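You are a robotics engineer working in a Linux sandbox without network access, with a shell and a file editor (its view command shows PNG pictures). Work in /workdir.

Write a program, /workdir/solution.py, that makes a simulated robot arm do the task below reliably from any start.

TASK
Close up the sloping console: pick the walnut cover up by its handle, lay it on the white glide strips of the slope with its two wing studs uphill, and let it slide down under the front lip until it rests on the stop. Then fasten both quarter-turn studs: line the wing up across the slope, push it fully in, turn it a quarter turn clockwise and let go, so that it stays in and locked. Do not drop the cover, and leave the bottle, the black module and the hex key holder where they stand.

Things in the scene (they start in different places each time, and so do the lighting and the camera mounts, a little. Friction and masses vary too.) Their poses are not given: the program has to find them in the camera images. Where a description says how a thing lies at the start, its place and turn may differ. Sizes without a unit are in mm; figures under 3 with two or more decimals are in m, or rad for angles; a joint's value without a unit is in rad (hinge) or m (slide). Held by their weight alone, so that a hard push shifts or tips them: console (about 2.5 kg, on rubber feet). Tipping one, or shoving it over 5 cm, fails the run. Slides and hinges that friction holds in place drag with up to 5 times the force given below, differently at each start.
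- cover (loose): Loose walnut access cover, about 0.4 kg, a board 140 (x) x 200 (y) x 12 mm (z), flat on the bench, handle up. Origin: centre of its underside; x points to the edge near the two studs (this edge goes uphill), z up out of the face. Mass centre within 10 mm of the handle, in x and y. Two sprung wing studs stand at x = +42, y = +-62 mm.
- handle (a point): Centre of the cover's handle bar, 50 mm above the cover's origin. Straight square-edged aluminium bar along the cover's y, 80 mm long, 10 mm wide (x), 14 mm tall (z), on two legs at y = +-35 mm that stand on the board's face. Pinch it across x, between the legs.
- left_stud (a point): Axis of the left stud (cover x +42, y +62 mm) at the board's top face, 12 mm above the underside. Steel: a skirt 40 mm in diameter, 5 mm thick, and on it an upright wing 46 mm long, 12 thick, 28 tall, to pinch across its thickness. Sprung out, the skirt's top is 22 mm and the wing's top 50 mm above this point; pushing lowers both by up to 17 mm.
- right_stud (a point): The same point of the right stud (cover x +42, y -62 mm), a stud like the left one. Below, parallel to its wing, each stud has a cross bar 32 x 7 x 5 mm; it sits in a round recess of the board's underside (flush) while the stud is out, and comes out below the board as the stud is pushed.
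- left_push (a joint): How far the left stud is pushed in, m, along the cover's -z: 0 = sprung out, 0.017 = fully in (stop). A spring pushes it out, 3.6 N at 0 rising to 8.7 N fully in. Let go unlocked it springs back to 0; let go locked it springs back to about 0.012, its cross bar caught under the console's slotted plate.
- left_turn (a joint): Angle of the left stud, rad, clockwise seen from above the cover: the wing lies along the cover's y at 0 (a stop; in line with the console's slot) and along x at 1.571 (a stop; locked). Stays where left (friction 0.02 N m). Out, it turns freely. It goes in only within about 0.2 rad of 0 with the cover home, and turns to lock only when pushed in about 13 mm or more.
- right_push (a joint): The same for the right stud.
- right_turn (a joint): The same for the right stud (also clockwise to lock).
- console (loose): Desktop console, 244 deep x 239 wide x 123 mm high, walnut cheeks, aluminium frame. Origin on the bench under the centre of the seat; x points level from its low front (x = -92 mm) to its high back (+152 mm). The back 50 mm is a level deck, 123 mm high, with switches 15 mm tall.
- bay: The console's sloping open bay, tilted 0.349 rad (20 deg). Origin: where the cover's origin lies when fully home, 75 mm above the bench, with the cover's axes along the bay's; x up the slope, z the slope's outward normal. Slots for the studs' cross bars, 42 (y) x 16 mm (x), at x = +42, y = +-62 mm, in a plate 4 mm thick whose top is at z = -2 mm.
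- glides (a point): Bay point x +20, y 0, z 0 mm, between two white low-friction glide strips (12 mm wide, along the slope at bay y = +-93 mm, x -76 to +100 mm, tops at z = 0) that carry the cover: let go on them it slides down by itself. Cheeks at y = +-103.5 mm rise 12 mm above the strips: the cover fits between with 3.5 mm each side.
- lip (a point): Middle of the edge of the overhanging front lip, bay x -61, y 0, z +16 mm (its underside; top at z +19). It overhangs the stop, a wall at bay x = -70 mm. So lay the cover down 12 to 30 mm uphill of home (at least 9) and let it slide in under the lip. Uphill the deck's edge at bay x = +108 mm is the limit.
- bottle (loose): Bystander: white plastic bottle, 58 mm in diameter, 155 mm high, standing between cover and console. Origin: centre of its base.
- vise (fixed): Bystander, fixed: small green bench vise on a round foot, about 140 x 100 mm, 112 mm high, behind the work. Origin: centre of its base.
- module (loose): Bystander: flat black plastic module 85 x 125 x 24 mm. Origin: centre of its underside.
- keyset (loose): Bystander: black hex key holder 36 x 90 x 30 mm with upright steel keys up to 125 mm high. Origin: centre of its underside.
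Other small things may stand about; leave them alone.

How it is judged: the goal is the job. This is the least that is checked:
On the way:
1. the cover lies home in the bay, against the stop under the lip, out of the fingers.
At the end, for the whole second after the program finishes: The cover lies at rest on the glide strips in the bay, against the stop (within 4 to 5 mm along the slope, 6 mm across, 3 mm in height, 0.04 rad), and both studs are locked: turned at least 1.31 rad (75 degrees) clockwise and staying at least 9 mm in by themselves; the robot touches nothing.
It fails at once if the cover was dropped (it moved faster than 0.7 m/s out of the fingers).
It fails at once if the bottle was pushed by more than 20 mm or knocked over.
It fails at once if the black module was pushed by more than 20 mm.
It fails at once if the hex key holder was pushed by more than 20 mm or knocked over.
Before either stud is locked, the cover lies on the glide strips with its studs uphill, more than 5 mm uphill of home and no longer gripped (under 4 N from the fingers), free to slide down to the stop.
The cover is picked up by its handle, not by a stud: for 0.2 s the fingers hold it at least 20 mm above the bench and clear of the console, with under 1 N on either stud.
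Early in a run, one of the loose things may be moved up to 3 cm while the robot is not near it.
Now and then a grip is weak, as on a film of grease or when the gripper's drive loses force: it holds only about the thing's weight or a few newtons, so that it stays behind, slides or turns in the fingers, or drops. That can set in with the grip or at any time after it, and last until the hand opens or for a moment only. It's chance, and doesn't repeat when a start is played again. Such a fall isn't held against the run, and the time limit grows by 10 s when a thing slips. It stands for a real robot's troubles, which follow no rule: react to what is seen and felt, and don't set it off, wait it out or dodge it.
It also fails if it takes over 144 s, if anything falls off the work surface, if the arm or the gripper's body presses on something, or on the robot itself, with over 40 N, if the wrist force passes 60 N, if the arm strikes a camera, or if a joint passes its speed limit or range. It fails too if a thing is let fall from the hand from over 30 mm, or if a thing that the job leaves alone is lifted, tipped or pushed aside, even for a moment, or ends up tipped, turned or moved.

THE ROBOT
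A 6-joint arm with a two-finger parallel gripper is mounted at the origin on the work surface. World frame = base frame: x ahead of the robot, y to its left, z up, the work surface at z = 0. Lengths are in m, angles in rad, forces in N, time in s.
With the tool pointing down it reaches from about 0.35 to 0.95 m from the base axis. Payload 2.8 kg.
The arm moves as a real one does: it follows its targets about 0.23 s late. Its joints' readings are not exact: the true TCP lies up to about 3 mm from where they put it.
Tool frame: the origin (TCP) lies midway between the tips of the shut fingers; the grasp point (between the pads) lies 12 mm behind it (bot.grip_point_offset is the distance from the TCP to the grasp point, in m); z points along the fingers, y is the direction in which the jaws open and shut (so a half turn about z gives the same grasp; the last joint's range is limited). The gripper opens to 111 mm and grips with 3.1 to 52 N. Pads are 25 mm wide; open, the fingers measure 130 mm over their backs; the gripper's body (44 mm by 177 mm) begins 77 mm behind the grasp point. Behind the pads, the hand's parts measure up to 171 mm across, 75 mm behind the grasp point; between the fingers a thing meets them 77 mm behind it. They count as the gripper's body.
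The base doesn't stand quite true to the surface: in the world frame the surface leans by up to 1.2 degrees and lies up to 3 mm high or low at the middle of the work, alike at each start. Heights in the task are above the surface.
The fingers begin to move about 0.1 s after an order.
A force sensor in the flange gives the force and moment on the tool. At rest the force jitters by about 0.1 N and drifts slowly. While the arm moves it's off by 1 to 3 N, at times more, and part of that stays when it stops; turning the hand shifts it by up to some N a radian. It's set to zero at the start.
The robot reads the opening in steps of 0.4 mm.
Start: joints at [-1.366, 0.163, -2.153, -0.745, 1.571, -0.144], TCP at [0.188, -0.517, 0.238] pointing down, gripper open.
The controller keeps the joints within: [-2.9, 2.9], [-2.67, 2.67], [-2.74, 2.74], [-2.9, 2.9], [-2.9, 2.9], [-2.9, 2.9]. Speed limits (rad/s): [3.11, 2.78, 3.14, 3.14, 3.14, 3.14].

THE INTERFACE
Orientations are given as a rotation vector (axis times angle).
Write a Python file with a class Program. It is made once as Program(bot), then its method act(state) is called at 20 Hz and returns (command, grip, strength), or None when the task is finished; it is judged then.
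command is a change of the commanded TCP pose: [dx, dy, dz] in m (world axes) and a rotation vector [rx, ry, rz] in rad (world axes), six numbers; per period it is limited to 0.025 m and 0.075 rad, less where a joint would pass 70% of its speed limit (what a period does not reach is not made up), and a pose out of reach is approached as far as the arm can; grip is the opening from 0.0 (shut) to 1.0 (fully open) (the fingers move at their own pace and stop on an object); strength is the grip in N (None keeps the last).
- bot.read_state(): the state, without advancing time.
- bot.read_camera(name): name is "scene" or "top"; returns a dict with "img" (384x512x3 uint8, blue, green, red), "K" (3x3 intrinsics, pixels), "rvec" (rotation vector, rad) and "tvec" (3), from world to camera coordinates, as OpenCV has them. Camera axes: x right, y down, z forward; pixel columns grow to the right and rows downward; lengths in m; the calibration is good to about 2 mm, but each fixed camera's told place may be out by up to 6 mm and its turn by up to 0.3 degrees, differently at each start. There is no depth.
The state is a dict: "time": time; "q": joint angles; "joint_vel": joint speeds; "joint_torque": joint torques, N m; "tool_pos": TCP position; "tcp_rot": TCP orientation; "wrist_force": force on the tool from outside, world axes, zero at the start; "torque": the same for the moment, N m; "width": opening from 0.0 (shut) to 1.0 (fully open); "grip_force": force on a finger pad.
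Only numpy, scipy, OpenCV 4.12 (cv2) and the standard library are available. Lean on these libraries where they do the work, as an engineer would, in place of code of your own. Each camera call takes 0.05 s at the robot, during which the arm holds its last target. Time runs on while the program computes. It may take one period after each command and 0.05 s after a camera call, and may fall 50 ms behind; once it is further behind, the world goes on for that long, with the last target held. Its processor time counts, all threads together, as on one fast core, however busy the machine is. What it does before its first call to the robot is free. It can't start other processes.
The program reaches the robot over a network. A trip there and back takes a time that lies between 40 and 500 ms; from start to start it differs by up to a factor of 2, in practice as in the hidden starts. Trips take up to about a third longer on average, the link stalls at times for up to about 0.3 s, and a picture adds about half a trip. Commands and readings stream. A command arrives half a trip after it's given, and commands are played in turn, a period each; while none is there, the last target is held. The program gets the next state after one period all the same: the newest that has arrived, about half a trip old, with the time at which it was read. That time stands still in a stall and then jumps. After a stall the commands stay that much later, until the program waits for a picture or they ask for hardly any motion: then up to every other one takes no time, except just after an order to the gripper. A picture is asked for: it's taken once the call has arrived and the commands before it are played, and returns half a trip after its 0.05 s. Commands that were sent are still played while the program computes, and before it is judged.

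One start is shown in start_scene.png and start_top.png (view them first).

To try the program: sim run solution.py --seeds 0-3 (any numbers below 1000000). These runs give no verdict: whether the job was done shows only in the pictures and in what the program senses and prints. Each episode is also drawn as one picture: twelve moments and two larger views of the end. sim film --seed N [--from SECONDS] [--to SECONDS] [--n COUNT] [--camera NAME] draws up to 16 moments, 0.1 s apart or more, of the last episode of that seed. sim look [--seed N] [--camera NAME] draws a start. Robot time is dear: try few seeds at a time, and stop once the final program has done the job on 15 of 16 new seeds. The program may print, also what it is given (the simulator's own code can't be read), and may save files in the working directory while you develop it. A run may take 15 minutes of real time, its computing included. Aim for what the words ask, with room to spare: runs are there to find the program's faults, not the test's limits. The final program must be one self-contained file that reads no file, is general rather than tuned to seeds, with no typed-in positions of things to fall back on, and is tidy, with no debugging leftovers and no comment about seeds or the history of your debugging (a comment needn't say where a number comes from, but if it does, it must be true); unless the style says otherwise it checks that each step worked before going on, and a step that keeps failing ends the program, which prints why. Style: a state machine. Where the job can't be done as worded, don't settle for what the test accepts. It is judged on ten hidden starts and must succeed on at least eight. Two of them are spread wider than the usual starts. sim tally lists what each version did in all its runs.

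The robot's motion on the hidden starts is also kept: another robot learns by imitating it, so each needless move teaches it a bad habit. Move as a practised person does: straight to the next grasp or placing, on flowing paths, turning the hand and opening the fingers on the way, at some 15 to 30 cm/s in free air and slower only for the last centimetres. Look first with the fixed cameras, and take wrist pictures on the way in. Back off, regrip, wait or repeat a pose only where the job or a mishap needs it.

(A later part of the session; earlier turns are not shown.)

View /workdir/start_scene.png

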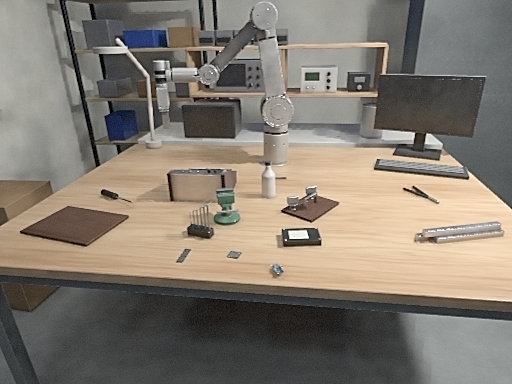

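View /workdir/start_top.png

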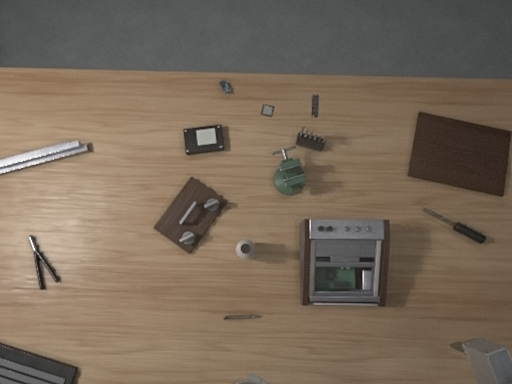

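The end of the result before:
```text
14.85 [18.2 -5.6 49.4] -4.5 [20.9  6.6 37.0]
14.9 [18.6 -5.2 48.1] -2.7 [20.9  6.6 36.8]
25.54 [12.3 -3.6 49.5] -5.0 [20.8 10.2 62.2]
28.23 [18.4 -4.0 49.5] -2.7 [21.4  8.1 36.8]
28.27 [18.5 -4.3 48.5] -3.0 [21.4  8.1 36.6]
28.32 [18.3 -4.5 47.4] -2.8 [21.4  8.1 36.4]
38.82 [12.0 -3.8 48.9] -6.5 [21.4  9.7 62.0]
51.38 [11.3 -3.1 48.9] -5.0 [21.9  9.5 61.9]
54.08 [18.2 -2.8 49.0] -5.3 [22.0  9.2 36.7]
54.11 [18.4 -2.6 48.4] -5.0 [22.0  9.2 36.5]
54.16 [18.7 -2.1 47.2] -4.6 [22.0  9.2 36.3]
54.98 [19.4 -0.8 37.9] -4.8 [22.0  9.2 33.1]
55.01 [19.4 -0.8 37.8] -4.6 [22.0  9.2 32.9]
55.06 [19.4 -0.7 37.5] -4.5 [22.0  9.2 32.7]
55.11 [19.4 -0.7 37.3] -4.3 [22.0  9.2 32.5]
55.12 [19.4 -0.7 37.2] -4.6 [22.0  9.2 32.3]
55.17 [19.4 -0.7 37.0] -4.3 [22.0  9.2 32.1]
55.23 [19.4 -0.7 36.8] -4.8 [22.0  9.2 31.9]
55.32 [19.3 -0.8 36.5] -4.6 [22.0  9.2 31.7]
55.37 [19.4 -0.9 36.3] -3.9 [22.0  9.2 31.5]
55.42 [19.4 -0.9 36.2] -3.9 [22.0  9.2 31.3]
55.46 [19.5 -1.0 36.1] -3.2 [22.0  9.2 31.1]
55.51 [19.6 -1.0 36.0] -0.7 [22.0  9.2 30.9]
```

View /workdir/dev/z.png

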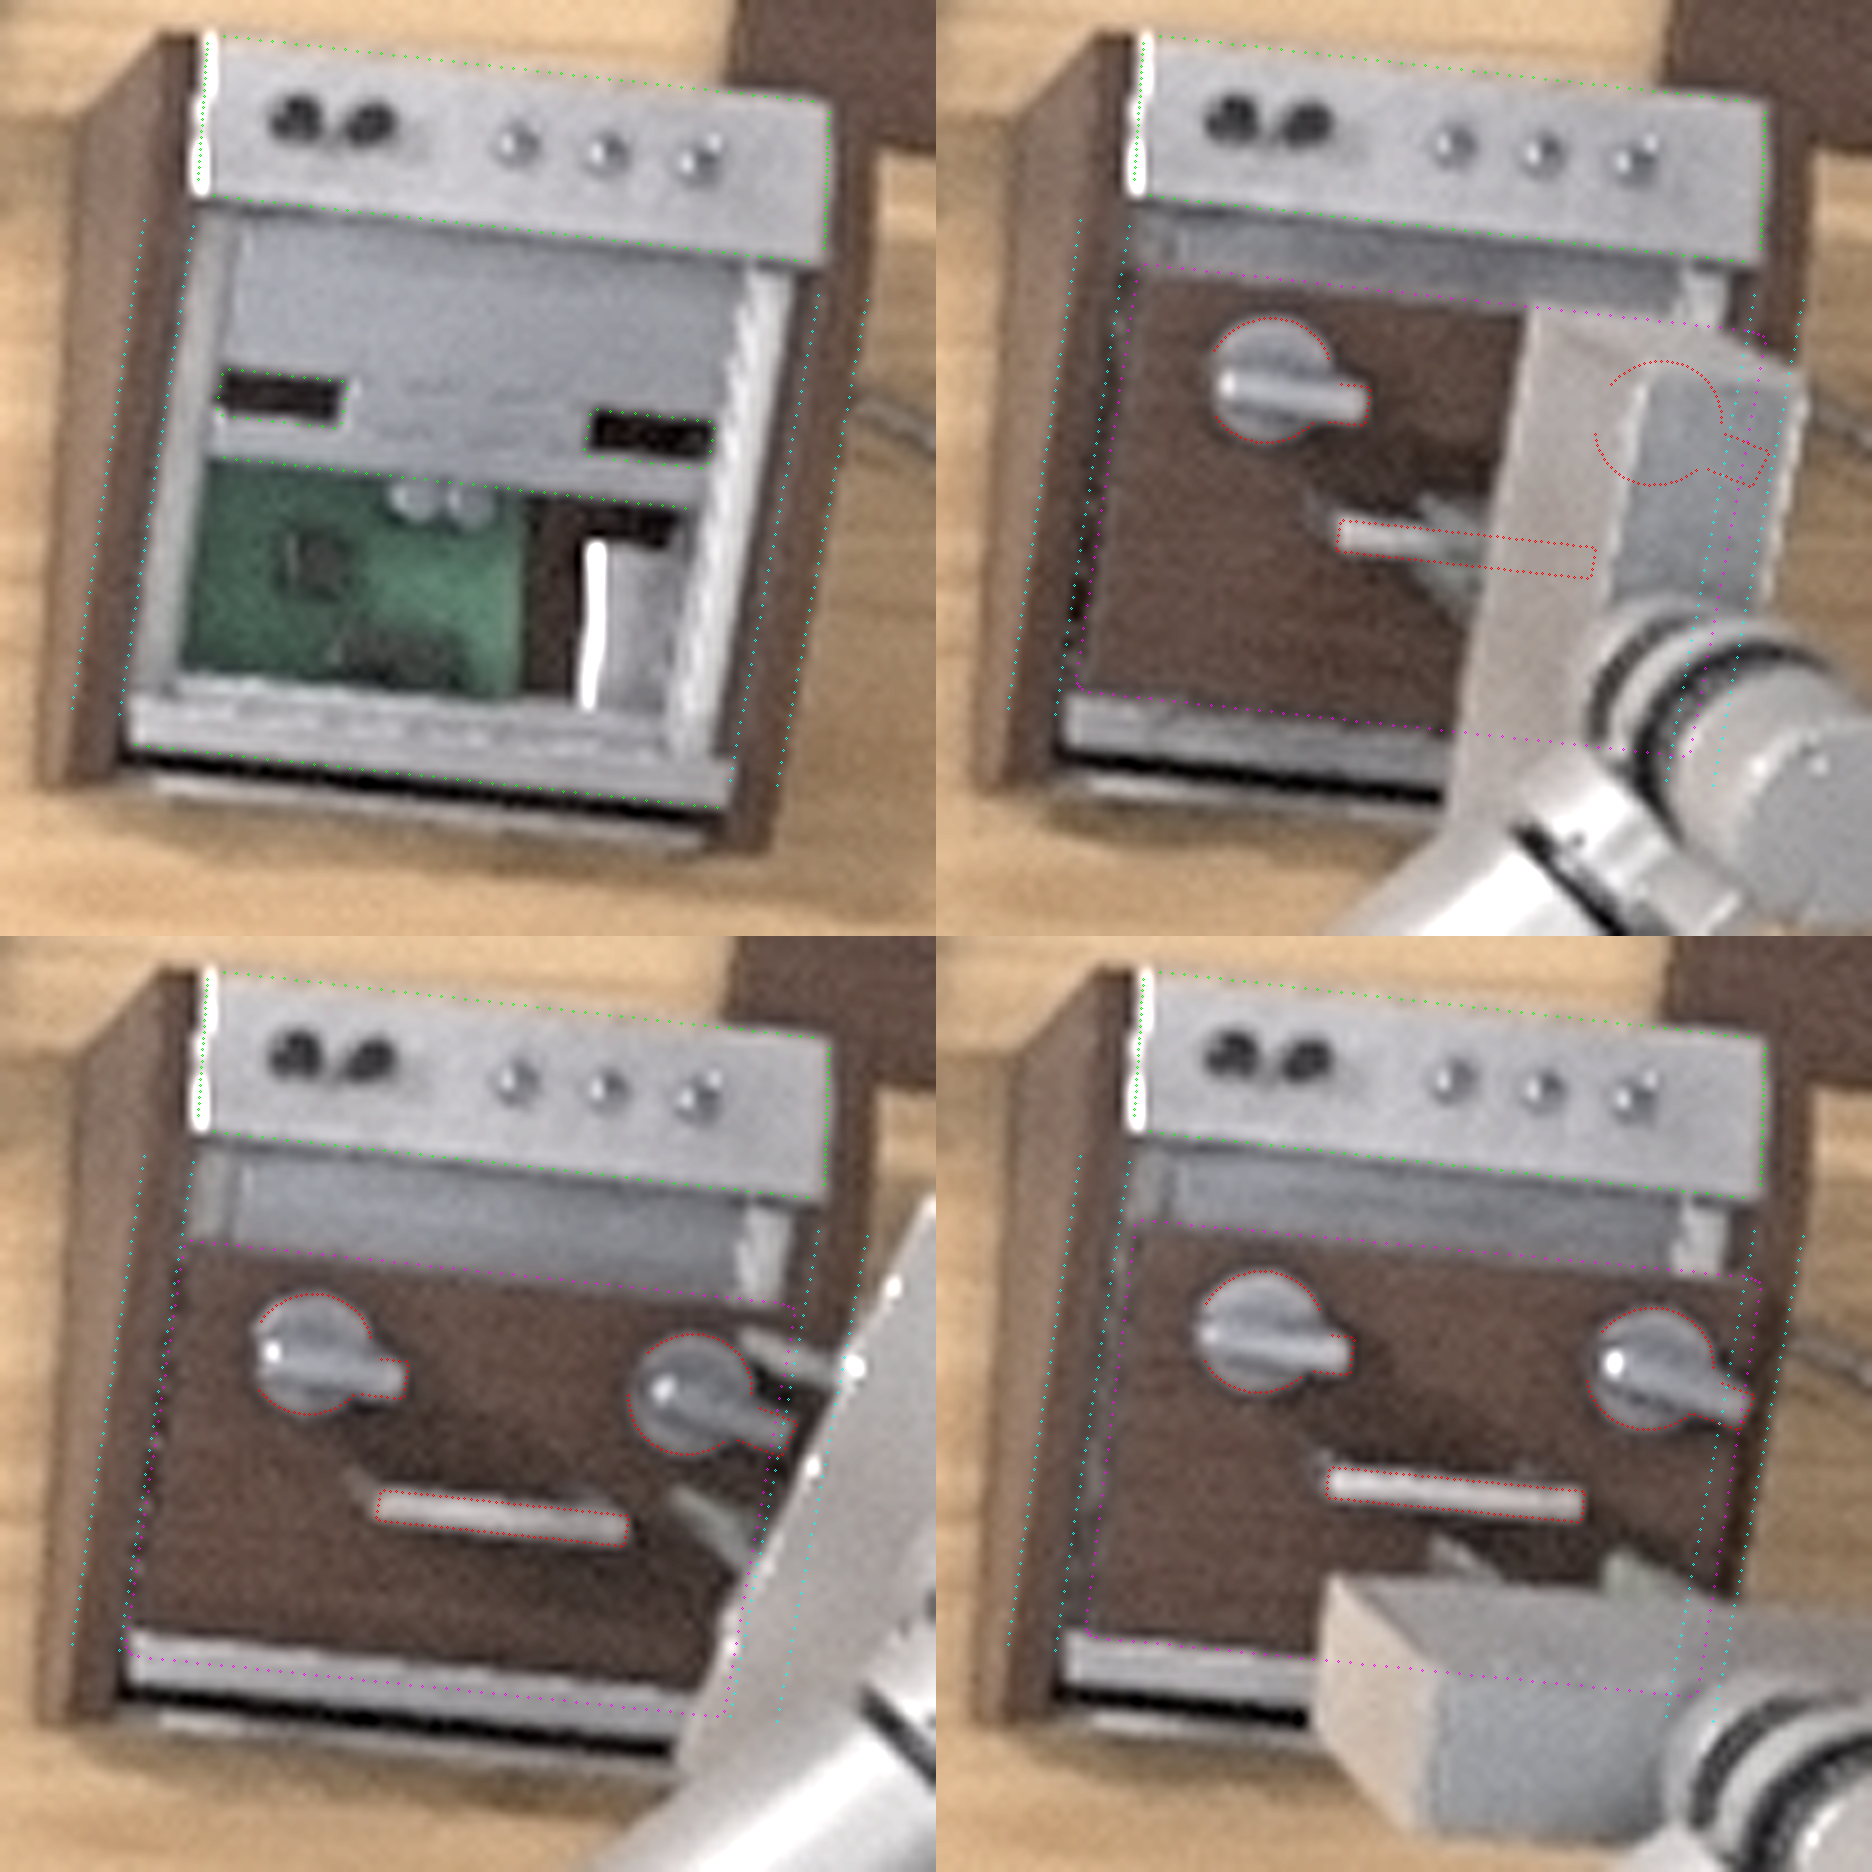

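```bash
cd /workdir && cat dev/ctrl.py
```

```bash
cd /workdir && cat dev/head.py dev/models.py; sim tally
```

```text


# -------------------------------------------------------------------- motion

FAST, BRISK, NEAR = 0.28, 0.16, 0.07            # m/s: free air, short hops, closing in
TURN_RATE = 1.2                                 # rad/s
LAST_JOINT_LIMIT = 2.78                         # rad, short of the controller's 2.9
FOLDED_ELBOW = 0.165                            # m of elbow room at the third joint's limit


def coordinates(hand, near_yaw):
    """A hand pose as (position, lean, yaw); the jaws fit either way round, so the nearer yaw."""
    up = hand.R[:, 2]
    lean = np.cross((0, 0, 1), up) / np.sinc(np.arccos(min(up[2], 1)) / np.pi)
    yaw = (Pose(rotvec=-lean) @ hand).yaw
    return np.r_[hand.p, lean[:2], near_yaw + wrap(2 * (yaw - near_yaw)) / 2]


def pose_at(x):
    return Pose(x[:3], (x[3], x[4], 0)) @ at(yaw=x[5])


def at_height(pose, height):
    """The same pose, raised or lowered to `height` mm over the bench."""
    return pose.moved((0, 0, height * MM - BENCH.inv()(pose.p)[2]))


def last_joint(x):
    """The angle that the sixth joint takes at these coordinates, near enough to plan with."""
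    wrist = pose_at(x)([0, 0, WRIST_TO_TCP])
    base = np.arctan2(wrist[1], wrist[0]) - np.arcsin(ARM_OFFSET / np.hypot(*wrist[:2]))
    return base - x[5] - np.pi / 2


def elbow_room(hand):
    """How far the fourth joint stays from the shoulder, m."""
    wrist = hand([0, 0, WRIST_TO_TCP])
    radius = np.hypot(*wrist[:2])
    pitch = -np.arcsin(hand.R[:2, 2] @ wrist[:2] / radius)
    return np.hypot(np.sqrt(radius ** 2 - ARM_OFFSET ** 2) - LINKS[2] * np.cos(pitch),
                    wrist[2] - LINKS[2] * np.sin(pitch) - SHOULDER_HEIGHT)


def yaw_choices(hand, clockwise=0.0):
    """The yaws that give this pose and leave room for a further clockwise turn."""
    choices = [coordinates(hand, k * np.pi) for k in range(-3, 3)]
    return [x[5] for x in choices if -LAST_JOINT_LIMIT < last_joint(x) < LAST_JOINT_LIMIT - clockwise]


class Motion:
    """A goal that runs along straight legs, smoothed so that starts and corners flow."""

    WINDOW = np.hanning(13)[1:-1] / np.hanning(13).sum()

    def __init__(self, state):
        self.sent = coordinates(hand_of(state), state["q"][0] - state["q"][5] - np.pi / 2)
        self.halt()

    def halt(self):
        """Stop at once; for slow moves only."""
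        self.goal = self.sent.copy()
        self.recent = deque([self.goal] * len(self.WINDOW), maxlen=len(self.WINDOW))

    def leg(self, target, speed, sweep=False):
        """The goals on the way to a target; a sweep swings round the base, not across it."""
        start, way = self.goal, target - self.goal
        seconds = max(np.linalg.norm(way[:3]) / speed, np.linalg.norm(way[3:]) / TURN_RATE)
        steps = int(seconds / PERIOD) + 1
        goals = np.linspace(start, target, steps + 1)
        if sweep:
            ends = np.array([complex(*start[:2]), complex(*target[:2])])
            arc = np.linspace(*abs(ends), steps + 1) * np.exp(1j * np.linspace(*np.angle(ends), steps + 1))
            goals[:, :2] = np.c_[arc.real, arc.imag]
        return goals[1:]

    def command(self):
        self.recent.append(self.goal)
        before, self.sent = self.sent, self.WINDOW @ np.array(self.recent)
        return np.r_[self.sent[:3] - before[:3], (pose_at(self.sent) @ pose_at(before).inv()).rotvec]


# ------------------------------------------------------------- state machine

# Heights of the TCP over the cover's underside, mm.
HANDLE_GRIP, WING_GRIP, OVER_STUDS, HANDLE_LOOK, DRAWN_BACK = 35, 46, 80, 90, 125
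CLEARANCE = 195         # mm over the bench for whatever travels: the bottle is 155 high
HOVER = 28              # mm, the held cover over the glide strips
LAY_UPHILL = 19         # mm from home
HANDLE_WIDTH, WING_WIDTH = 10, 12               # mm
OPEN, OPEN_WIDE = 46, 58                        # mm; wide leaves the handle room to slide down
CARRY_GRIP, LAY_GRIP, STUD_GRIP = 35, 12, 14    # N
LINED_UP, TURNED = 0.03, 1.55                   # rad, just off the stud's two stops
LOCKED, CAUGHT = 1.35, 0.5                      # rad: passes as locked; clear of the slot
GOOD_FIT = 0.45         # least share of edges that agree with a pose
MAX_TRIES = 4


class Failure(Exception):
    """The job cannot go on."""


class Program:
    """Each state is a generator that yields once a period and returns the next state.

    The job:  survey -> approach -> pick -> carry -> lay -> check_seat -> fasten (twice) -> inspect
    Mishaps:  stand_back -> survey, and inspect -> pick, seat or fasten

    Poses are kept as the camera shows them; `shift` takes them to the arm's readings.
    """

    def __init__(self, bot):
        self.bot = bot
        self.state = self.motion = None
        self.forces = deque(maxlen=3)           # along the fingers; pressing is positive
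        self.opening, self.strength = FULL_OPENING, CARRY_GRIP
        self.shift = np.zeros(3)
        self.cover = self.console = None
        self.studs = [Stud("left", 1), Stud("right", -1)]
        self.pick_yaw = self.lay_yaw = None
        self.lay_aside = 0                      # mm, away from a cheek that the cover caught on
        self.tries = Counter()
        self.machine = self.run()

    def act(self, state):
        self.take_in(state)
        self.motion = self.motion or Motion(state)
        if next(self.machine, "finished") == "finished":
            return None
        return self.motion.command(), self.opening / FULL_OPENING, self.strength

    def run(self):
        step = self.survey
        try:
            while step:
                step = yield from step()
            print("The cover is home and both studs are locked.")
        except Failure as why:
            print(f"Gave up: {why}.")

    def retry(self, step, why):
        """Go on with `step`, unless this mishap has come too often."""
        self.tries[why] += 1
        if self.tries[why] >= MAX_TRIES:
            raise Failure(f"{why}, {MAX_TRIES} times")
        print(f"{self.state['time']:.1f} s: {why}.")
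        return step

    # ---- what is felt and known

    def take_in(self, state):
        self.state = state
        self.forces.append(state["wrist_force"] @ hand_of(state).R[:, 2])

    @property
    def force(self):
        return np.median(self.forces)

    @property
    def width(self):
        return self.state["width"] * FULL_OPENING

    @property
    def hand(self):
        """Where the hand was at the newest reading."""
        return hand_of(self.state).moved(-self.shift)

    @property
    def aim(self):
        """Where the hand is being sent."""
        return pose_at(self.motion.goal).moved(-self.shift)

    @property
    def bay(self):
        return self.console @ BAY

    def in_bay(self, pose):
        """A pose's place in the bay's frame, mm."""
        return self.bay.inv()(pose.p) / MM

    def over_console(self, pose):
        return bool(np.all(abs(self.in_bay(pose)[:2]) < (140, 110)))

    def holds(self, thickness):
        return abs(self.width - thickness) < 2.5

    def is_home(self):
        return self.in_bay(self.cover)[0] < 3.7 and abs((self.bay.inv() @ self.cover).yaw) < 0.03

    def open_studs(self):
        """Those still to lock; first the one that the hand can stand over without hiding the cover."""
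        unlocked = [stud for stud in self.studs if not (stud.depth and stud.angle > LOCKED)]
        return sorted(unlocked, key=lambda stud: -stud.side * self.console.p[1])

    # ---- moves

    def move(self, hand, speed, yaw=None, sweep=False, until=None):
        """Run the goal to a hand pose; True if `until` came true on the way."""
        target = coordinates(hand.moved(self.shift), self.motion.goal[5] if yaw is None else yaw)
        for goal in self.motion.leg(target, speed, sweep):
            if until and until():
                return True
            self.motion.goal = goal
            yield
        return False

    def wait(self, seconds, until=None):
        for _ in range(round(seconds / PERIOD)):
            if until and until():
                return True
            yield
        return False

    def finish_move(self, settle=0.0, until=None):
        """Play out the smoothing, and let the arm catch up for `settle` seconds."""
        return (yield from self.wait((len(Motion.WINDOW) - 2) * PERIOD + settle, until))

    def nearest(self, yaws):
        if not yaws:
            raise Failure("the last joint cannot turn far enough")
        return min(yaws, key=lambda yaw: abs(yaw - self.motion.goal[5]))

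    def rise(self):
        """Draw the fingers straight up out of the cover's fittings."""
        short = OVER_STUDS - self.in_bay(self.aim)[2]
        if short > 10:
            yield from self.move(self.aim @ at(z=short), 0.12)

    def hop_to_stud(self):
        """Go above the next stud, with the jaws across its wing."""
        stud = self.open_studs()[0]
        lined_up = yaw_choices(self.cover @ stud.frame(0) @ at(z=WING_GRIP), np.pi / 2)
        yield from self.rise()
        yield from self.move(self.cover @ stud.frame(stud.angle) @ at(z=OVER_STUDS), BRISK,
                             self.nearest([yaw - stud.angle for yaw in lined_up]))
        self.opening = OPEN

    def pinch(self, thickness, strength):
        """Shut the fingers; True once they hold something of this thickness firmly."""
        def firm():
            return self.holds(thickness) and self.state["grip_force"] > 0.6 * strength

        for _ in range(2):
            self.opening, self.strength = 0, strength
            yield from self.wait(1.8, lambda: firm() or self.width < thickness - 3)
            if firm() or not self.holds(thickness):
                break
            self.opening = thickness + 10       # the drive is weak: take a new grip
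            yield from self.wait(1.5, lambda: self.width > thickness + 5)
        return firm()

    def let_go(self):
        self.opening = OPEN_WIDE
        yield from self.wait(0.5)

    # ---- pictures

    def look(self, settle):
        """Come to rest and take a picture."""
        yield from self.finish_move(settle)
        view = View(self.bot.read_camera("top"))
        self.take_in(self.bot.read_state())
        at_rest = abs(self.state["joint_vel"]).max() < 0.01
        if at_rest and np.linalg.norm(self.state["tool_pos"] - self.motion.sent[:3]) > 5 * MM:
            self.motion = Motion(self.state)    # the controller cut a move short
        return view

    def calibrate(self, view, seen):
        """Set `shift`, a level one, so that the TCP is where the camera shows it."""
        error = self.state["tool_pos"] - seen
        ray = seen - view.camera.inv().p
        self.shift = error - ray * error[2] / ray[2]

    def find_hand(self, view):
        seen, agreement = fit_hand(view, self.state, self.hand, 9 if self.shift.any() else 15)
        if agreement > 0.4:
            self.calibrate(view, seen.p)

    def hidden(self, view):
        return arm_mask(view, self.state, self.hand)

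    def check_deck(self, view):
        """Follow the console if it has moved; only its deck shows beside the cover."""
        console, agreement = fit_console(view, self.console, self.hidden(view), 36, DECK_EDGES)
        if agreement > 0.85 and np.linalg.norm(console.p - self.console.p) > 3 * MM:
            self.console = console

    def find_on_glides(self, view):
        """True if the cover is seen on the glide strips, between the cheeks."""
        self.cover, agreement = fit_cover(view, self.bay @ at(x=12), self.hidden(view), 27,
                                          self.studs, True, (-0.03, 0, 0.03))
        x, y, _ = self.in_bay(self.cover)
        turn = (self.bay.inv() @ self.cover).yaw
        return agreement > GOOD_FIT and x > -3 and abs(y) < 5.5 and abs(turn) < 0.05

    def read_wings(self, view):
        for stud in self.studs:
            stud.angle = wing_angle(view, self.cover, stud)

    # ---- states

    def survey(self):
        """With the arm out of the way, find the console and the cover."""
        view = View(self.bot.read_camera("top"))
        hidden = self.hidden(view)
        if self.console is None:
            guess = search(view, CONSOLE_PLAN, 90, np.radians(np.arange(-60, 61, 6)))
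            console, agreement = fit_console(view, guess, hidden, 15)
            if agreement < GOOD_FIT:
                yield
                return self.retry(self.survey, "the console was not found")
            self.console = console
        guess = search(view, COVER_PLAN, 20, np.radians(np.arange(0, 360, 10)))
        cover, agreement = max((fit_cover(view, guess @ at(yaw=yaw), hidden, 15, self.studs, False)
                                for yaw in (0, np.pi)), key=lambda fit: fit[1])
        if agreement < GOOD_FIT or self.over_console(cover):
            cover, agreement = fit_cover_askew(view, self.bay, hidden, self.studs)
            return self.retry(self.inspect if agreement > GOOD_FIT else self.stand_back,
                              "the cover does not lie flat on the bench")
        self.cover = cover
        self.read_wings(view)
        return self.approach

    def plan_yaws(self):
        """Choose the way round for the hand that needs the least turning, studs included."""
        grasp, lay = self.cover @ at(z=HANDLE_GRIP), self.bay @ at(LAY_UPHILL, 0, HANDLE_GRIP)
        if elbow_room(grasp) < FOLDED_ELBOW:
            raise Failure("the cover lies too near the base to be reached")
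        turn = self.bay.yaw - self.cover.yaw
        at_studs = yaw_choices(self.bay @ at(STUD_X, 0, WING_GRIP), np.pi / 2)
        plans = [(abs(a - self.motion.goal[5]) / 2 + abs(b - a) + abs(c - b), a, b)
                 for a in yaw_choices(grasp)
                 for b in yaw_choices(lay) if abs(wrap(b - a - turn)) < 1
                 for c in at_studs]
        if not plans:
            raise Failure("the last joint cannot turn the cover into the bay")
        _, self.pick_yaw, self.lay_yaw = min(plans)

    def approach(self):
        """Swing over the handle and look again, since things may have been moved."""
        self.plan_yaws()
        over = self.cover @ at(z=HANDLE_LOOK)
        self.opening = OPEN
        if np.linalg.norm((over.p - self.aim.p)[:2]) > 0.05:
            yield from self.move(at_height(over, CLEARANCE + 10), FAST, self.pick_yaw, sweep=True)
        yield from self.move(over, 0.22, self.pick_yaw)
        view = yield from self.look(0.45)
        self.find_hand(view)
        console, agreement = fit_console(view, self.console, self.hidden(view), 36)
        if agreement > 0.7:
            self.console = console
        cover, agreement = fit_cover(view, self.cover, self.hidden(view), 36, self.studs, False,
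                                     np.arange(-3, 4) * 0.06)
        if agreement < GOOD_FIT:
            return self.retry(self.stand_back, "the cover is not under the hand")
        self.cover = cover
        return self.pick

    def pick(self):
        """Straddle the handle and pinch it."""
        yield from self.move(self.cover @ at(z=OVER_STUDS), BRISK, self.pick_yaw)
        yield from self.move(self.cover @ at(z=HANDLE_GRIP), 0.1)
        yield from self.finish_move()
        if not (yield from self.pinch(HANDLE_WIDTH, CARRY_GRIP)):
            yield from self.let_go()
            return self.retry(self.inspect if self.over_console(self.cover) else self.approach,
                              "the fingers got no hold of the handle")
        return self.carry

    def carry(self):
        """Up, over the bottle and down to just above the bay."""
        def lost():
            return self.width < HANDLE_WIDTH - 4

        hover = self.bay @ at(LAY_UPHILL, 0, HOVER + HANDLE_GRIP)
        if self.over_console(self.cover):
            legs = [(self.aim @ at(z=HOVER), NEAR, None), (hover, NEAR, self.lay_yaw)]
        else:
            legs = [(at_height(self.aim, CLEARANCE + HANDLE_GRIP), FAST, None),
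                    (at_height(hover, CLEARANCE + HANDLE_GRIP), FAST, self.lay_yaw),
                    (hover.moved((0, 0, 0.012)), 0.2, None), (hover, NEAR, None)]
        for pose, speed, yaw in legs:
            if (yield from self.move(pose, speed, yaw, sweep=True, until=lost)):
                return self.after_slip()
        return self.lay

    def after_slip(self):
        """Look for the cover where the hand was when it emptied."""
        if self.over_console(self.hand):
            step = self.inspect
        elif np.linalg.norm((self.hand.p - self.cover.p)[:2]) < 0.03:
            step = self.approach
        else:
            step = self.stand_back
        return self.retry(step, "the cover slipped from the fingers")

    def lay(self):
        """Line the cover up with the bay by eye, lower it until it rests, and let it slide."""
        view = yield from self.look(0.45)
        if self.width < HANDLE_WIDTH - 4:
            return self.after_slip()
        self.find_hand(view)
        self.check_deck(view)
        grasp = pose_at(coordinates(self.hand, self.bay.yaw))
        seen, agreement = fit_cover(view, grasp @ at(z=-HANDLE_GRIP), self.hidden(view), 12,
                                    self.studs, True, (0,))
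        off_centre = 0
        if agreement > GOOD_FIT:
            # The jaws centre the handle and were aimed at its middle, so a small gap
            # between hand and cover is partly the error of each fit.
            across, along, _ = grasp.inv()(seen.p) / MM
            error = np.clip(0.2 * along, -0.8, 0.8)
            self.calibrate(view, (grasp @ at(0.75 * across, error)).p)
            off_centre = along - 2 * error

        def held(height):
            return self.bay @ at(LAY_UPHILL, self.lay_aside - off_centre, HANDLE_GRIP + height)

        def rests():
            return self.force > hanging + 5

        # Any faster, and the arm strays sideways while the cover passes between the cheeks.
        yield from self.move(held(HOVER - 4), 0.03)
        hanging = self.force
        yield from self.move(held(4), 0.025)
        self.strength = LAY_GRIP
        landed = (yield from self.move(held(-10), 0.004, until=rests)) or (yield from self.wait(1, rests))
        self.motion.halt()
        yield from self.let_go()
        self.cover = self.bay
        return self.check_seat if landed else self.retry(self.inspect, "the cover was not felt to land")

    def check_seat(self):
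        """From above the first stud, see that the cover slid home."""
        yield from self.hop_to_stud()
        view = yield from self.look(0.2)
        if not (self.find_on_glides(view) and self.is_home()):
            return self.retry(self.inspect, "the cover was not seen home")
        return self.fasten

    def fasten(self):
        """Pinch a wing, line it up, push it in, turn it, and feel whether it stays in."""
        stud = self.open_studs()[0]
        seat = self.bay @ at(y=np.clip(self.in_bay(self.cover)[1], -3.5, 3.5))
        bottom = STUD_STROKE + 1                # the arm and the pads give about a millimetre

        def grip(angle, pushed, downhill=0.0):
            return seat @ at(x=-downhill) @ stud.frame(angle, pushed) @ at(z=WING_GRIP)

        def jammed():
            return self.force > free + 14 and WING_GRIP - self.in_bay(self.hand)[2] < 12

        def on_stop():
            return self.force > free + 11 and WING_GRIP - self.in_bay(self.hand)[2] > 14

        def pried():
            return self.width > WING_WIDTH + 3 and self.state["grip_force"] > 0.5

        def losing_hold():
            return pried() or self.state["grip_force"] < 0.4 * STUD_GRIP

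        yield from self.move(grip(stud.angle, stud.depth), NEAR)
        yield from self.finish_move()
        self.opening, self.strength = 0, STUD_GRIP
        yield from self.wait(1.5, lambda: self.width < OPEN - 12)
        free = self.force
        if not (yield from self.pinch(WING_WIDTH, STUD_GRIP)):
            yield from self.let_go()
            return self.retry(self.inspect, f"the fingers got no hold of the {stud.name} wing")

        angle = stud.angle if stud.depth else LINED_UP      # a caught stud is not turned back
        yield from self.move(grip(angle, stud.depth), NEAR)
        for pushed, speed, patience in ((13, 0.018, 0), (bottom, 0.012, 1.5), (bottom + 1, 0.012, 1.3)):
            if ((yield from self.move(grip(angle, pushed), speed, until=jammed))
                    or (yield from self.wait(patience, lambda: jammed() or on_stop()))):
                break
        if not on_stop():
            self.motion.halt()
            yield from self.let_go()
            return self.retry(self.inspect, f"the {stud.name} stud did not go in")

        # Leaning a little downhill keeps the cover on its stop.  A wing that lags pries the jaws apart.
        stud.depth = STUD_CAUGHT
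        yaw = self.motion.goal[5] - (TURNED - angle)
        cut_short = ((yield from self.move(grip(TURNED, pushed, downhill=0.7), NEAR, yaw, until=losing_hold))
                     or (yield from self.finish_move(0.25, losing_hold)))
        if not cut_short:
            self.opening = WING_WIDTH + 12
            yield from self.wait(1.8, lambda: pried() or self.width > WING_WIDTH + 10)
        if cut_short or pried():
            yield from self.let_go()
            return self.retry(self.inspect, f"the {stud.name} stud did not turn to lock")

        # Unless it is caught, the stud now springs up against the fingertips.
        yield from self.wait(0.15)
        stud.angle, self.opening = TURNED, OPEN
        if self.force > free + 2.7:
            stud.depth = 0
            return self.retry(self.inspect, f"the {stud.name} stud sprang out")
        if not self.open_studs():
            return self.inspect
        yield from self.hop_to_stud()
        return self.fasten

    def inspect(self):
        """Draw back, see how the cover and the wings lie, and put right what is amiss."""
        self.opening = max(self.opening, OPEN)
        yield from self.rise()
        # With its long side across the slope the hand hides neither stud.
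        back = self.bay @ at(0, 0, max(DRAWN_BACK, self.in_bay(self.aim)[2]), -TURNED)
        while elbow_room(back.moved(self.shift)) < FOLDED_ELBOW + 0.01:
            back = back.moved(back.p * (0.01, 0.01, 0))
        yield from self.move(back, BRISK, self.nearest(yaw_choices(back)))
        view = yield from self.look(0.2)
        self.check_deck(view)
        self.find_on_glides(view)
        self.read_wings(view)                   # the wings' angles are part of the cover's outline
        fastened = any(stud.depth for stud in self.studs)
        if not self.find_on_glides(view):
            if fastened:
                return self.retry(self.inspect, "the fastened cover is not seen in the bay")
            self.cover, agreement = fit_cover_askew(view, self.bay, self.hidden(view), self.studs)
            if agreement < GOOD_FIT:
                return self.retry(self.stand_back, "the cover is not on the console")
            self.read_wings(view)
            self.plan_yaws()
            return self.retry(self.pick, "the cover lies askew on the console")
        self.read_wings(view)
        for stud in self.studs:
            if stud.angle < CAUGHT:
                stud.depth = 0
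        x, y, _ = self.in_bay(self.cover)
        if x > 6.5 and abs(y) > 2 and not fastened:     # too high to pass under the lip
            self.cover = lying_on(self.bay, self.bay @ at(x, np.copysign(5.5, y)))
            self.lay_aside -= np.copysign(1.5, y)
            self.plan_yaws()
            return self.retry(self.pick, "the cover rides on a cheek")
        if not self.is_home():
            return self.retry(self.seat, "the cover is short of its stop")
        if not self.open_studs():
            return None
        yield from self.hop_to_stud()
        return self.retry(self.fasten, f"the {self.open_studs()[0].name} stud is still open")

    def seat(self):
        """Draw a cover that stopped short down to its stop, by the handle."""
        grasp = self.cover @ at(z=HANDLE_GRIP)
        yield from self.move(self.cover @ at(z=OVER_STUDS), BRISK, self.nearest(yaw_choices(grasp)))
        yield from self.move(grasp, NEAR)
        yield from self.finish_move()
        if (yield from self.pinch(HANDLE_WIDTH, LAY_GRIP)):
            yield from self.move(self.bay @ at(0, self.in_bay(grasp)[1], HANDLE_GRIP), 0.02)
            yield from self.finish_move()
        yield from self.let_go()
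        return self.inspect

    def stand_back(self):
        """Swing the arm aside so that the camera sees what was under it."""
        self.opening = OPEN
        up = at_height(self.aim, CLEARANCE + HANDLE_GRIP)
        if self.aim.p[2] < up.p[2] - 0.01:
            yield from self.move(up, FAST)
        bearing = np.arctan2(self.hand.p[1], self.hand.p[0])
        swing = bearing - np.copysign(0.9, bearing) - np.arctan2(up.p[1], up.p[0])
        yaw = self.motion.goal[5] + swing
        yield from self.move(Pose(at(yaw=swing)(up.p), (0, 0, yaw)), FAST, yaw, sweep=True)
        yield from self.finish_move(0.2)
        yield from self.wait(1.5, lambda: np.linalg.norm(self.hand.p - self.aim.p) < 5 * MM)
        return self.survey
```

```text
"""Close the sloping console: lay its cover in the bay and lock both quarter-turn studs.

Poses come from fitting outlines to pictures of the top camera.  The hand is fitted in
the same pictures, which cancels the errors of the camera mount and of the joints.
The arm is stiff and its readings come late, so every contact is made with a light
grip: the pads slide before the force can grow.  Program is the state machine.
"""
from collections import Counter, deque

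import cv2
import numpy as np
from scipy.ndimage import map_coordinates
from scipy.optimize import linprog
from scipy.spatial.transform import Rotation

cv2.setNumThreads(1)

MM = 1e-3
PERIOD = 0.05


# ------------------------------------------------------------------ geometry

class Pose:
    """A rigid frame; `a @ b` chains frames and `a(points)` maps points out of it."""

    def __init__(self, p=(0, 0, 0), rotvec=(0, 0, 0), R=None):
        self.p = np.array(p, float)
        self.R = cv2.Rodrigues(np.array(rotvec, float))[0] if R is None else R

    def __matmul__(self, other):
        return Pose(self(other.p), R=self.R @ other.R)

    def __call__(self, points):
        return np.asarray(points) @ self.R.T + self.p

    def inv(self):
        return Pose(-self.R.T @ self.p, R=self.R.T)

    def moved(self, by):
        return Pose(self.p + by, R=self.R)

    @property
    def rotvec(self):
        return cv2.Rodrigues(self.R)[0].ravel()

    @property
    def yaw(self):
        return np.arctan2(self.R[1, 0], self.R[0, 0])


def at(x=0, y=0, z=0, yaw=0):
    """A frame at (x, y, z) mm, turned by yaw about z."""
    return Pose(np.array([x, y, z]) * MM, (0, 0, yaw))


def wrap(angle):
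    return (angle + np.pi) % (2 * np.pi) - np.pi


def box(x0, x1, y0, y1, *heights):
    """Corners of a rectangle at each height, counter-clockwise; mm in, m out."""
    return MM * np.array([(x, y, z) for z in heights
                          for x, y in ((x0, y0), (x1, y0), (x1, y1), (x0, y1))])


def ring(x, y, radius, *heights):
    """Points on a circle at each height, counter-clockwise; mm in, m out."""
    return MM * np.array([(x + radius * np.cos(a), y + radius * np.sin(a), z)
                          for z in heights for a in np.arange(24) * np.pi / 12])


# The work surface in the base frame; its lean was measured by touching it with the fingertips.
BENCH = Pose((0, 0, 0.009), (0.0122, 0.0104, 0))
BAY = Pose((0, 0, 0.075), (0, -0.349, 0))       # in the console's frame
STUD_X, STUD_Y = 42, 62                         # mm, in the cover's frame
WING_TOP = 62                                   # mm, stud out
STUD_STROKE, STUD_CAUGHT = 17, 12               # mm in: at the stop, locked and let go

# The "hand" frame sits at the TCP with z up the fingers and x across the jaws.
TOOL_IN_HAND = Pose(rotvec=np.pi * np.array([1, 1, 0]) / np.sqrt(2))
SHOULDER_HEIGHT, ARM_OFFSET, LINKS, WRIST_TO_TCP = 0.297, 0.079, (0.416, 0.351, 0.219), 0.232
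FULL_OPENING = 111                              # mm


def hand_of(state):
    return Pose(state["tool_pos"], state["tcp_rot"]) @ TOOL_IN_HAND.inv()


def arm_joints(q):
    """Centres of the shoulder, the elbow, the fourth joint and the wrist."""
    pitch = np.cumsum([q[1], -q[2], q[3]])
    links = np.c_[np.sin(pitch), np.zeros(3), np.cos(pitch)] * np.array(LINKS)[:, None]
    chain = np.cumsum(np.vstack([(0, ARM_OFFSET, SHOULDER_HEIGHT), links]), axis=0)
    return at(yaw=q[0])(chain)


# -------------------------------------------------------------------- vision

class View:
    """One picture with its calibration."""

    def __init__(self, shot):
        self.K = shot["K"]
        self.camera = Pose(shot["tvec"], shot["rvec"])
        self.bgr = shot["img"].astype(np.float32)
        self.lab = cv2.cvtColor(self.bgr / 255, cv2.COLOR_BGR2Lab) * np.float32([1, 2, 2])

    def project(self, points):
        q = self.camera(points) @ self.K.T
        return q[..., :2] / q[..., 2:]

    def colour(self, uv):
        uv = uv.astype(np.float32)
        return cv2.remap(self.lab, uv, None, cv2.INTER_LINEAR, borderMode=cv2.BORDER_REPLICATE)

    def plan(self, plane, low, high, step):
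        """Log brightness and colour ratios on a plane; columns run along its x, rows along y."""
        b, g, r = cv2.split(np.log(cv2.GaussianBlur(self.bgr, (0, 0), 1) + 6))
        c = self.camera @ plane
        warp = self.K @ np.c_[c.R[:, :2] * step, c([*low, 0])]
        size = tuple(int(n) for n in np.subtract(high, low) / step)
        return cv2.warpPerspective(cv2.merge([0.3 * g, r - g, g - b]), warp, size,
                                   flags=cv2.INTER_LINEAR | cv2.WARP_INVERSE_MAP,
                                   borderMode=cv2.BORDER_REPLICATE)

    def shade(self, solids, margin=1):
        """Mask of the pixels that convex solids (point sets) cover."""
        mask = np.zeros(self.bgr.shape[:2], np.uint8)
        for points in solids:
            hull = cv2.convexHull(np.round(self.project(points) * 8).astype(np.int32))
            cv2.fillConvexPoly(mask, hull, 1, shift=3)
        return cv2.dilate(mask, np.ones((2 * margin + 1,) * 2, np.uint8))


def inside(mask, uv):
    return map_coordinates(mask, [uv[..., 1], uv[..., 0]], order=0, cval=1) > 0


# How one side of an edge differs from the other, as directions in View.lab.
DARK, ANY = (-1, 0, 0), (0, 0, 0)
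METAL_ON_WALNUT, WALNUT_ON_METAL = (0.55, -0.6, -0.6), (-0.55, 0.6, 0.6)


def line(a, b, left, spacing=4 * MM):
    """Edge samples from a to b, as rows of point, direction and how its left side looks."""
    a, b = np.asarray(a), np.asarray(b)
    length = np.linalg.norm(b - a)
    n = max(1, round(length / spacing))
    points = a + (b - a) * ((np.arange(n) + 0.5) / n)[:, None]
    return np.c_[points, np.tile([*(b - a) / length, *left], (n, 1))]


def outline(view, pose, solid, looks, behind=None, spacing=4 * MM):
    """Edge samples on a convex solid's silhouette, less those in the mask `behind`."""
    uv = view.project(pose(solid)).astype(np.float32)
    corners = solid[cv2.convexHull(uv, clockwise=True, returnPoints=False).ravel()]
    edges = np.vstack([line(a, b, looks, spacing)
                       for a, b in zip(corners, np.roll(corners, -1, axis=0))])
    return edges if behind is None else edges[~inside(behind, view.project(pose(edges[:, :3])))]


def edge_pixels(view, pose, edges):
    """Where the samples fall in the picture, their tangents and their left normals."""
    uv = view.project(pose(edges[:, :3]))
    along = view.project(pose(edges[:, :3] + edges[:, 3:6] * MM)) - uv
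    along /= np.linalg.norm(along, axis=1, keepdims=True)
    return uv, along, np.c_[along[:, 1], -along[:, 0]]


def contrast(change, looks):
    """Strength of a colour change across an edge: signed where its sense is known."""
    return np.where(looks.any(axis=-1), (change * looks).sum(axis=-1), np.linalg.norm(change, axis=-1))


def align(view, pose, edges, hidden, span, yaws, step):
    """The best pose on a grid of +-span mm in the pose's own plane, at the given turns."""
    grid = np.arange(-span, span + step / 2, step)
    moves = np.c_[np.stack(np.meshgrid(grid, grid), -1).reshape(-1, 2), np.zeros(grid.size ** 2)] * MM
    centre = edges[:, :3].mean(axis=0)
    shifts = view.project(pose(centre + moves)) - view.project(pose(centre))
    best = []
    for yaw in yaws:
        uv, _, normal = edge_pixels(view, pose @ at(yaw=yaw), edges)
        uv = uv + shifts[:, None]
        strength = contrast(view.colour(uv + 0.8 * normal) - view.colour(uv - 0.8 * normal), edges[:, 6:])
        score = (np.tanh(strength / 14) * ~inside(hidden, uv)).sum(axis=1)
        best.append((score.max(), yaw, score.argmax()))
    _, yaw, index = max(best)
    return pose @ Pose(moves[index], (0, 0, yaw))


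def find_edges(view, uv, along, normal, looks, reach):
    """Sub-pixel offset of the strongest edge along each normal, and a weight for it."""
    s = np.arange(-reach - 0.75, reach + 0.76, 0.25)
    across = uv[:, None] + normal[:, None] * s[:, None]
    profile = (view.colour(across + 0.5 * along[:, None]) + view.colour(across - 0.5 * along[:, None])) / 2
    strength, s = contrast(profile[:, 4:] - profile[:, :-4], looks[:, None]), s[2:-2]
    index = np.argmax((strength * np.exp(-0.5 * (s / reach) ** 2))[:, 1:-1], axis=1) + 1
    peak = strength[np.arange(len(uv)), index]
    crest = np.maximum(strength - 0.6 * peak[:, None], 0) * (abs(s - s[index, None]) < 1.1)
    offset = crest @ s / (crest.sum(axis=1) + 1e-9)
    found = (peak > 2.5) & (peak >= np.maximum(strength[:, 0], strength[:, -1]))
    return offset, found * np.minimum(peak / 7, 1)


SLIDE, SLIDE_AND_TURN = [0, 1], [0, 1, 5]


def refine(view, pose, edges, hidden, free=SLIDE_AND_TURN, reaches=(2.5, 2, 1.5, 1.5)):
    """Robust edge fit of the free pose components; also the share of edges that agree."""
    edges = edges[~inside(hidden, view.project(pose(edges[:, :3])))]
    if len(edges) < 20:
        return pose, 0.0
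    for reach in reaches:
        uv, along, normal = edge_pixels(view, pose, edges)
        offset, trust = find_edges(view, uv, along, normal, edges[:, 6:], reach)
        nudged = [pose @ Pose(d[:3], d[3:]) for d in np.eye(6)[free] * 1e-4]
        slopes = np.array([((view.project(p(edges[:, :3])) - uv) * normal).sum(axis=1) / 1e-4
                           for p in nudged]).T
        change = np.zeros(6)
        for _ in range(5):
            weight = np.sqrt(trust / (1 + ((offset - slopes @ change[free]) / (0.3 * reach)) ** 2))
            change[free] = np.linalg.lstsq(slopes * weight[:, None], offset * weight, rcond=1e-3)[0]
        pose = pose @ Pose(change[:3], change[3:])
    return pose, np.mean((abs(offset - slopes @ change[free]) < 0.7) & (trust > 0))


# Rough plan views for the first search: (polygon, log brightness and colour ratios).
WOOD, WALNUT, METAL = (1.45, 0.24, 0.33), (1.2, 0.28, 0.12), (1.45, 0.0, 0.03)
CIRCUIT, HOLLOW = (1.2, -0.3, 0.15), (1.0, 0.1, 0.05)
COVER_PLAN = [(box(-70, 70, -100, 100, 0), WALNUT), (box(-5, 5, -40, 40, 0), METAL),
              (ring(STUD_X, STUD_Y, 20, 0), METAL), (ring(STUD_X, -STUD_Y, 20, 0), METAL)]
CONSOLE_PLAN = [(box(-92, 152, -120, 120, 0), WALNUT), (box(-88, 152, -103, 103, 0), METAL),
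                (box(-45, 18, -83, 83, 0), HOLLOW), (box(-45, 18, -40, 83, 0), CIRCUIT),
                (box(32, 47, 41, 83, 0), HOLLOW), (box(32, 47, -83, -41, 0), HOLLOW)]


def search(view, drawing, height, yaws, low=(0.08, -0.7), high=(1.0, 0.7), step=7 * MM):
    """Best match of a plan drawing, `height` mm above the bench, as a pose on the bench."""
    plan = view.plan(BENCH @ at(z=height), low, high, step)
    centre = drawing[0][0].mean(axis=0)
    half = int(np.linalg.norm(drawing[0][0] - centre, axis=1).max() / step) + 1
    size, fine = 2 * half + 1, 3
    matches = []
    for yaw in yaws:
        template = np.full((size * fine, size * fine, 3), WOOD, np.float32)
        for polygon, tone in drawing:
            pixels = (at(yaw=yaw)(polygon - centre)[:, :2] / step + half) * fine + 1
            cv2.fillConvexPoly(template, np.round(pixels * 16).astype(np.int32), tone, shift=4)
        template = cv2.resize(template, (size, size), interpolation=cv2.INTER_AREA)
        _, score, _, corner = cv2.minMaxLoc(cv2.matchTemplate(plan, template, cv2.TM_CCOEFF_NORMED))
        matches.append((score, yaw, corner))
    _, yaw, corner = max(matches)
    middle = np.add(low, (np.array(corner) + half) * step)
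    return BENCH @ Pose((*middle, 0), (0, 0, yaw)) @ Pose(-centre)


# The hand's outline, measured in pictures of it.
HAND_BODY, WRIST_CAP = box(-88, 88, -22, 22, 95, 179), ring(0, 0, 27.2, 294)
WRIST = [WRIST_CAP, ring(0, 0, 36, 179, 244)]
BALL = Rotation.create_group("I").apply([0.6, 0.8, 0])


def arm_solids(state, hand):
    """Convex hulls round the links, the nearest to the hand first."""
    shoulder, elbow, fourth, wrist = arm_joints(state["q"]) + hand.p - state["tool_pos"]
    knuckle = wrist + 0.14 * (fourth - wrist)
    return [np.vstack([fourth + 0.036 * BALL, knuckle + 0.036 * BALL]),
            np.vstack([elbow + 0.11 * BALL, fourth + 0.085 * BALL]),
            np.vstack([elbow + 0.11 * BALL, shoulder + 0.11 * BALL])]


def arm_mask(view, state, hand):
    """The pixels that the robot hides."""
    jaw = state["width"] * FULL_OPENING / 2
    fingers = [box(side * jaw, side * (jaw + 10), -13, 13, 0, 95) for side in (1, -1)]
    return view.shade(arm_solids(state, hand) + [hand(s) for s in [HAND_BODY, *WRIST, *fingers]], 2)


def fit_hand(view, state, guess, span):
    """Where the camera shows the hand, starting from a guess good to `span` mm."""
    links, wrist = arm_solids(state, guess), [guess(s) for s in WRIST]
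    edges = np.vstack([outline(view, guess, HAND_BODY, ANY, view.shade(links + wrist), 2.5 * MM),
                       outline(view, guess, WRIST_CAP, ANY, view.shade(links), 2.5 * MM)])
    nothing = view.shade([])
    return refine(view, align(view, guess, edges, nothing, span, (0,), 1.5),
                  edges, nothing, SLIDE, (2, 1.5, 1.2))


class Stud:
    """What is believed of one stud."""

    def __init__(self, name, side):
        self.name, self.side = name, side
        self.angle = 0.4        # rad clockwise; a middling guess until it is seen
        self.depth = 0          # mm that it stays in

    def frame(self, angle, pushed=0):
        """The stud turned and pushed in so far, in the cover's frame."""
        return at(STUD_X, self.side * STUD_Y, -pushed, -angle)


def cover_edges(view, pose, studs, in_bay):
    """Edges of the board, the handle and the studs, in the cover's frame."""
    edges = [outline(view, pose, box(-5, 5, -40, 40, 57), METAL_ON_WALNUT, spacing=2 * MM)]
    steel = view.shade([])
    for stud in studs:
        frame = stud.frame(stud.angle, stud.depth)
        skirt, wing = frame(ring(0, 0, 20, 33)), frame(box(-6, 6, -23, 23, WING_TOP, 34))
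        over_skirt, under_wing = view.shade([pose(skirt)], 0), view.shade([pose(wing)], 0)
        edges += [outline(view, pose, skirt, METAL_ON_WALNUT, under_wing, 2 * MM),
                  outline(view, pose, wing[:4], METAL_ON_WALNUT, over_skirt, 2 * MM)]
        steel |= view.shade([pose(skirt), pose(wing)])
    board = outline(view, pose, box(-70, 70, -100, 100, 0, 12), WALNUT_ON_METAL if in_bay else DARK, steel)
    if in_bay:      # its sides cannot be told from the walnut cheeks
        board = board[abs(board[:, 4]) > 0.9]
    return np.vstack([*edges, board])


def wing_angle(view, cover, stud):
    """The angle at which a wing's top face shows best."""
    angles = np.arange(-0.1, 1.75, 0.05)
    top, scores = box(-6, 6, -23, 23, WING_TOP), []
    sides = np.vstack([line(top[1], top[2], ANY, 2 * MM), line(top[3], top[0], ANY, 2 * MM)])
    for angle in angles:
        uv, _, normal = edge_pixels(view, cover @ stud.frame(angle, stud.depth), sides)
        across = uv[:, None] + normal[:, None] * np.arange(-2, 2.1, 0.5)[:, None]
        change = np.diff(view.colour(across)[..., 0], axis=1).reshape(2, len(uv) // 2, -1)
        scores.append(abs(change.mean(axis=1)).sum())
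    return np.clip(angles[np.argmax(scores)], 0, np.pi / 2)


def console_edges():
    """Edges of the deck, which always shows, and of the slots and the opening in the bay."""
    def mm(*point):
        return np.array(point) * MM
    deck = [line(mm(102, y, 123), mm(150, y, 123), looks, 2 * MM)
            for y, looks in ((103.5, WALNUT_ON_METAL), (-103.5, METAL_ON_WALNUT))]
    deck += [line(mm(x, -100, 123), mm(x, 100, 123), ANY) for x in (98, 152)]
    slots = [BAY(box(34, 50, y - 21, y + 21, -2)) for y in (STUD_Y, -STUD_Y)]
    bay = [line(a, b, DARK) for slot in slots for a, b in zip(slot, np.roll(slot, -1, axis=0))]
    bay += [line(BAY(mm(20, -80, -2)), BAY(mm(20, 80, -2)), DARK),
            line(BAY(mm(-76, -100, 19)), BAY(mm(-76, 100, 19)), DARK)]
    return np.vstack(deck), np.vstack(bay)


DECK_EDGES, BAY_EDGES = console_edges()
CONSOLE_EDGES = np.vstack([DECK_EDGES, BAY_EDGES])


def fit_console(view, guess, hidden, span, edges=CONSOLE_EDGES):
    return refine(view, align(view, guess, edges, hidden, span, (-0.05, 0, 0.05), 3), edges, hidden)


def fit_cover(view, guess, hidden, span, studs, in_bay, turns=(-0.06, 0, 0.06)):
    """The cover's pose in the plane of a guess; with a single turn given, only its place."""
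    pose = align(view, guess, cover_edges(view, guess, studs, in_bay), hidden, span, turns, 3 + span // 60)
    edges = cover_edges(view, pose, studs, in_bay)
    return refine(view, pose, edges, hidden, SLIDE_AND_TURN if len(turns) > 1 else SLIDE)


# What can carry a cover that lies askew, in the bay's frame: plate, glides, cheeks, lip.
RESTS = np.vstack([line(a, b, ANY)[:, :3]
                   for loop in (box(20, 60, -83, 83, -2), box(-56, 100, -87, 87, 0),
                                box(-90, 108, -104, 104, 12), box(-90, 108, -119, 119, 12),
                                box(-76, -62, -103, 103, 19))
                   for a, b in zip(loop, np.roll(loop, -1, axis=0))])


def lying_on(bay, cover):
    """The cover's pose when it has sunk as far as the console lets it; None if it would tip off."""
    off = bay.inv() @ cover
    level = Pose((*off.p[:2], 0), (0, 0, off.yaw))
    x, y, z = level.inv()(RESTS).T
    under = (abs(x) < 68 * MM) & (abs(y) < 100 * MM)
    plane = linprog([1, 0, 0], -np.c_[np.ones(len(x)), x, y][under], -z[under], bounds=(None, None))
    if not plane.success:
        return None
    height, along, across = plane.x
    return bay @ level @ Pose((0, 0, height), (np.arctan(across), -np.arctan(along), 0))


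def fit_cover_askew(view, bay, hidden, studs):
    """The cover's pose somewhere on top of the console, tilted by what it lies on."""
    pose, agreement = fit_cover(view, bay @ at(x=20, z=12), hidden, 88, studs, True, np.arange(-6, 7) * 0.1)
    for _ in range(2):
        guess = lying_on(bay, pose)
        if guess is None:
            return pose, 0.0
        pose, agreement = fit_cover(view, guess, hidden, 9, studs, True)
    return pose, agreement
versions 1-15: 63 runs
version 16, dev/f_cheek.py: 1 runs, on seeds 20; peak wrist force 27 N, highest fall 0 mm, largest shift of a thing to be left alone 0 mm
version 17, dev/f_uphill.py: 1 runs, on seeds 12; peak wrist force 24 N, highest fall 0 mm, largest shift of a thing to be left alone 0 mm
version 18, dev/f_skew.py: 1 runs, on seeds 10; peak wrist force 23 N, highest fall 5 mm, largest shift of a thing to be left alone 0 mm
version 19, dev/f_weak.py: 1 runs, on seeds 13; peak wrist force 28 N, highest fall 0 mm, largest shift of a thing to be left alone 0 mm
version 20, dev/f_halfturn.py: 1 runs, on seeds 11; peak wrist force 24 N, highest fall 0 mm, largest shift of a thing to be left alone 0 mm
version 21, dev/f_uphill.py: 1 runs, on seeds 14; peak wrist force 25 N, highest fall 0 mm, largest shift of a thing to be left alone 0 mm
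version 22, dev/f_halfturn.py: 1 runs, on seeds 11; peak wrist force 23 N, highest fall 0 mm, largest shift of a thing to be left alone 0 mm
version 23, solution.py: 16 runs, on seeds 100-115; peak wrist force 28 N, highest fall 1 mm, largest shift of a thing to be left alone 0 mm
version 24, dev/logged.py: 1 runs, on seeds 109; peak wrist force 26 N, highest fall 1 mm, largest shift of a thing to be left alone 0 mm
version 25, dev/logged.py: 1 runs, on seeds 109; peak wrist force 22 N, highest fall 0 mm, largest shift of a thing to be left alone 0 mm
version 26, dev/f_cheek.py: 2 runs, on seeds 15-16; peak wrist force 27 N, highest fall 0 mm, largest shift of a thing to be left alone 0 mm
version 27, dev/f_cheek.py: 1 runs, on seeds 109; peak wrist force 27 N, highest fall 0 mm, largest shift of a thing to be left alone 0 mm
The program as it stands hasn't run.
```

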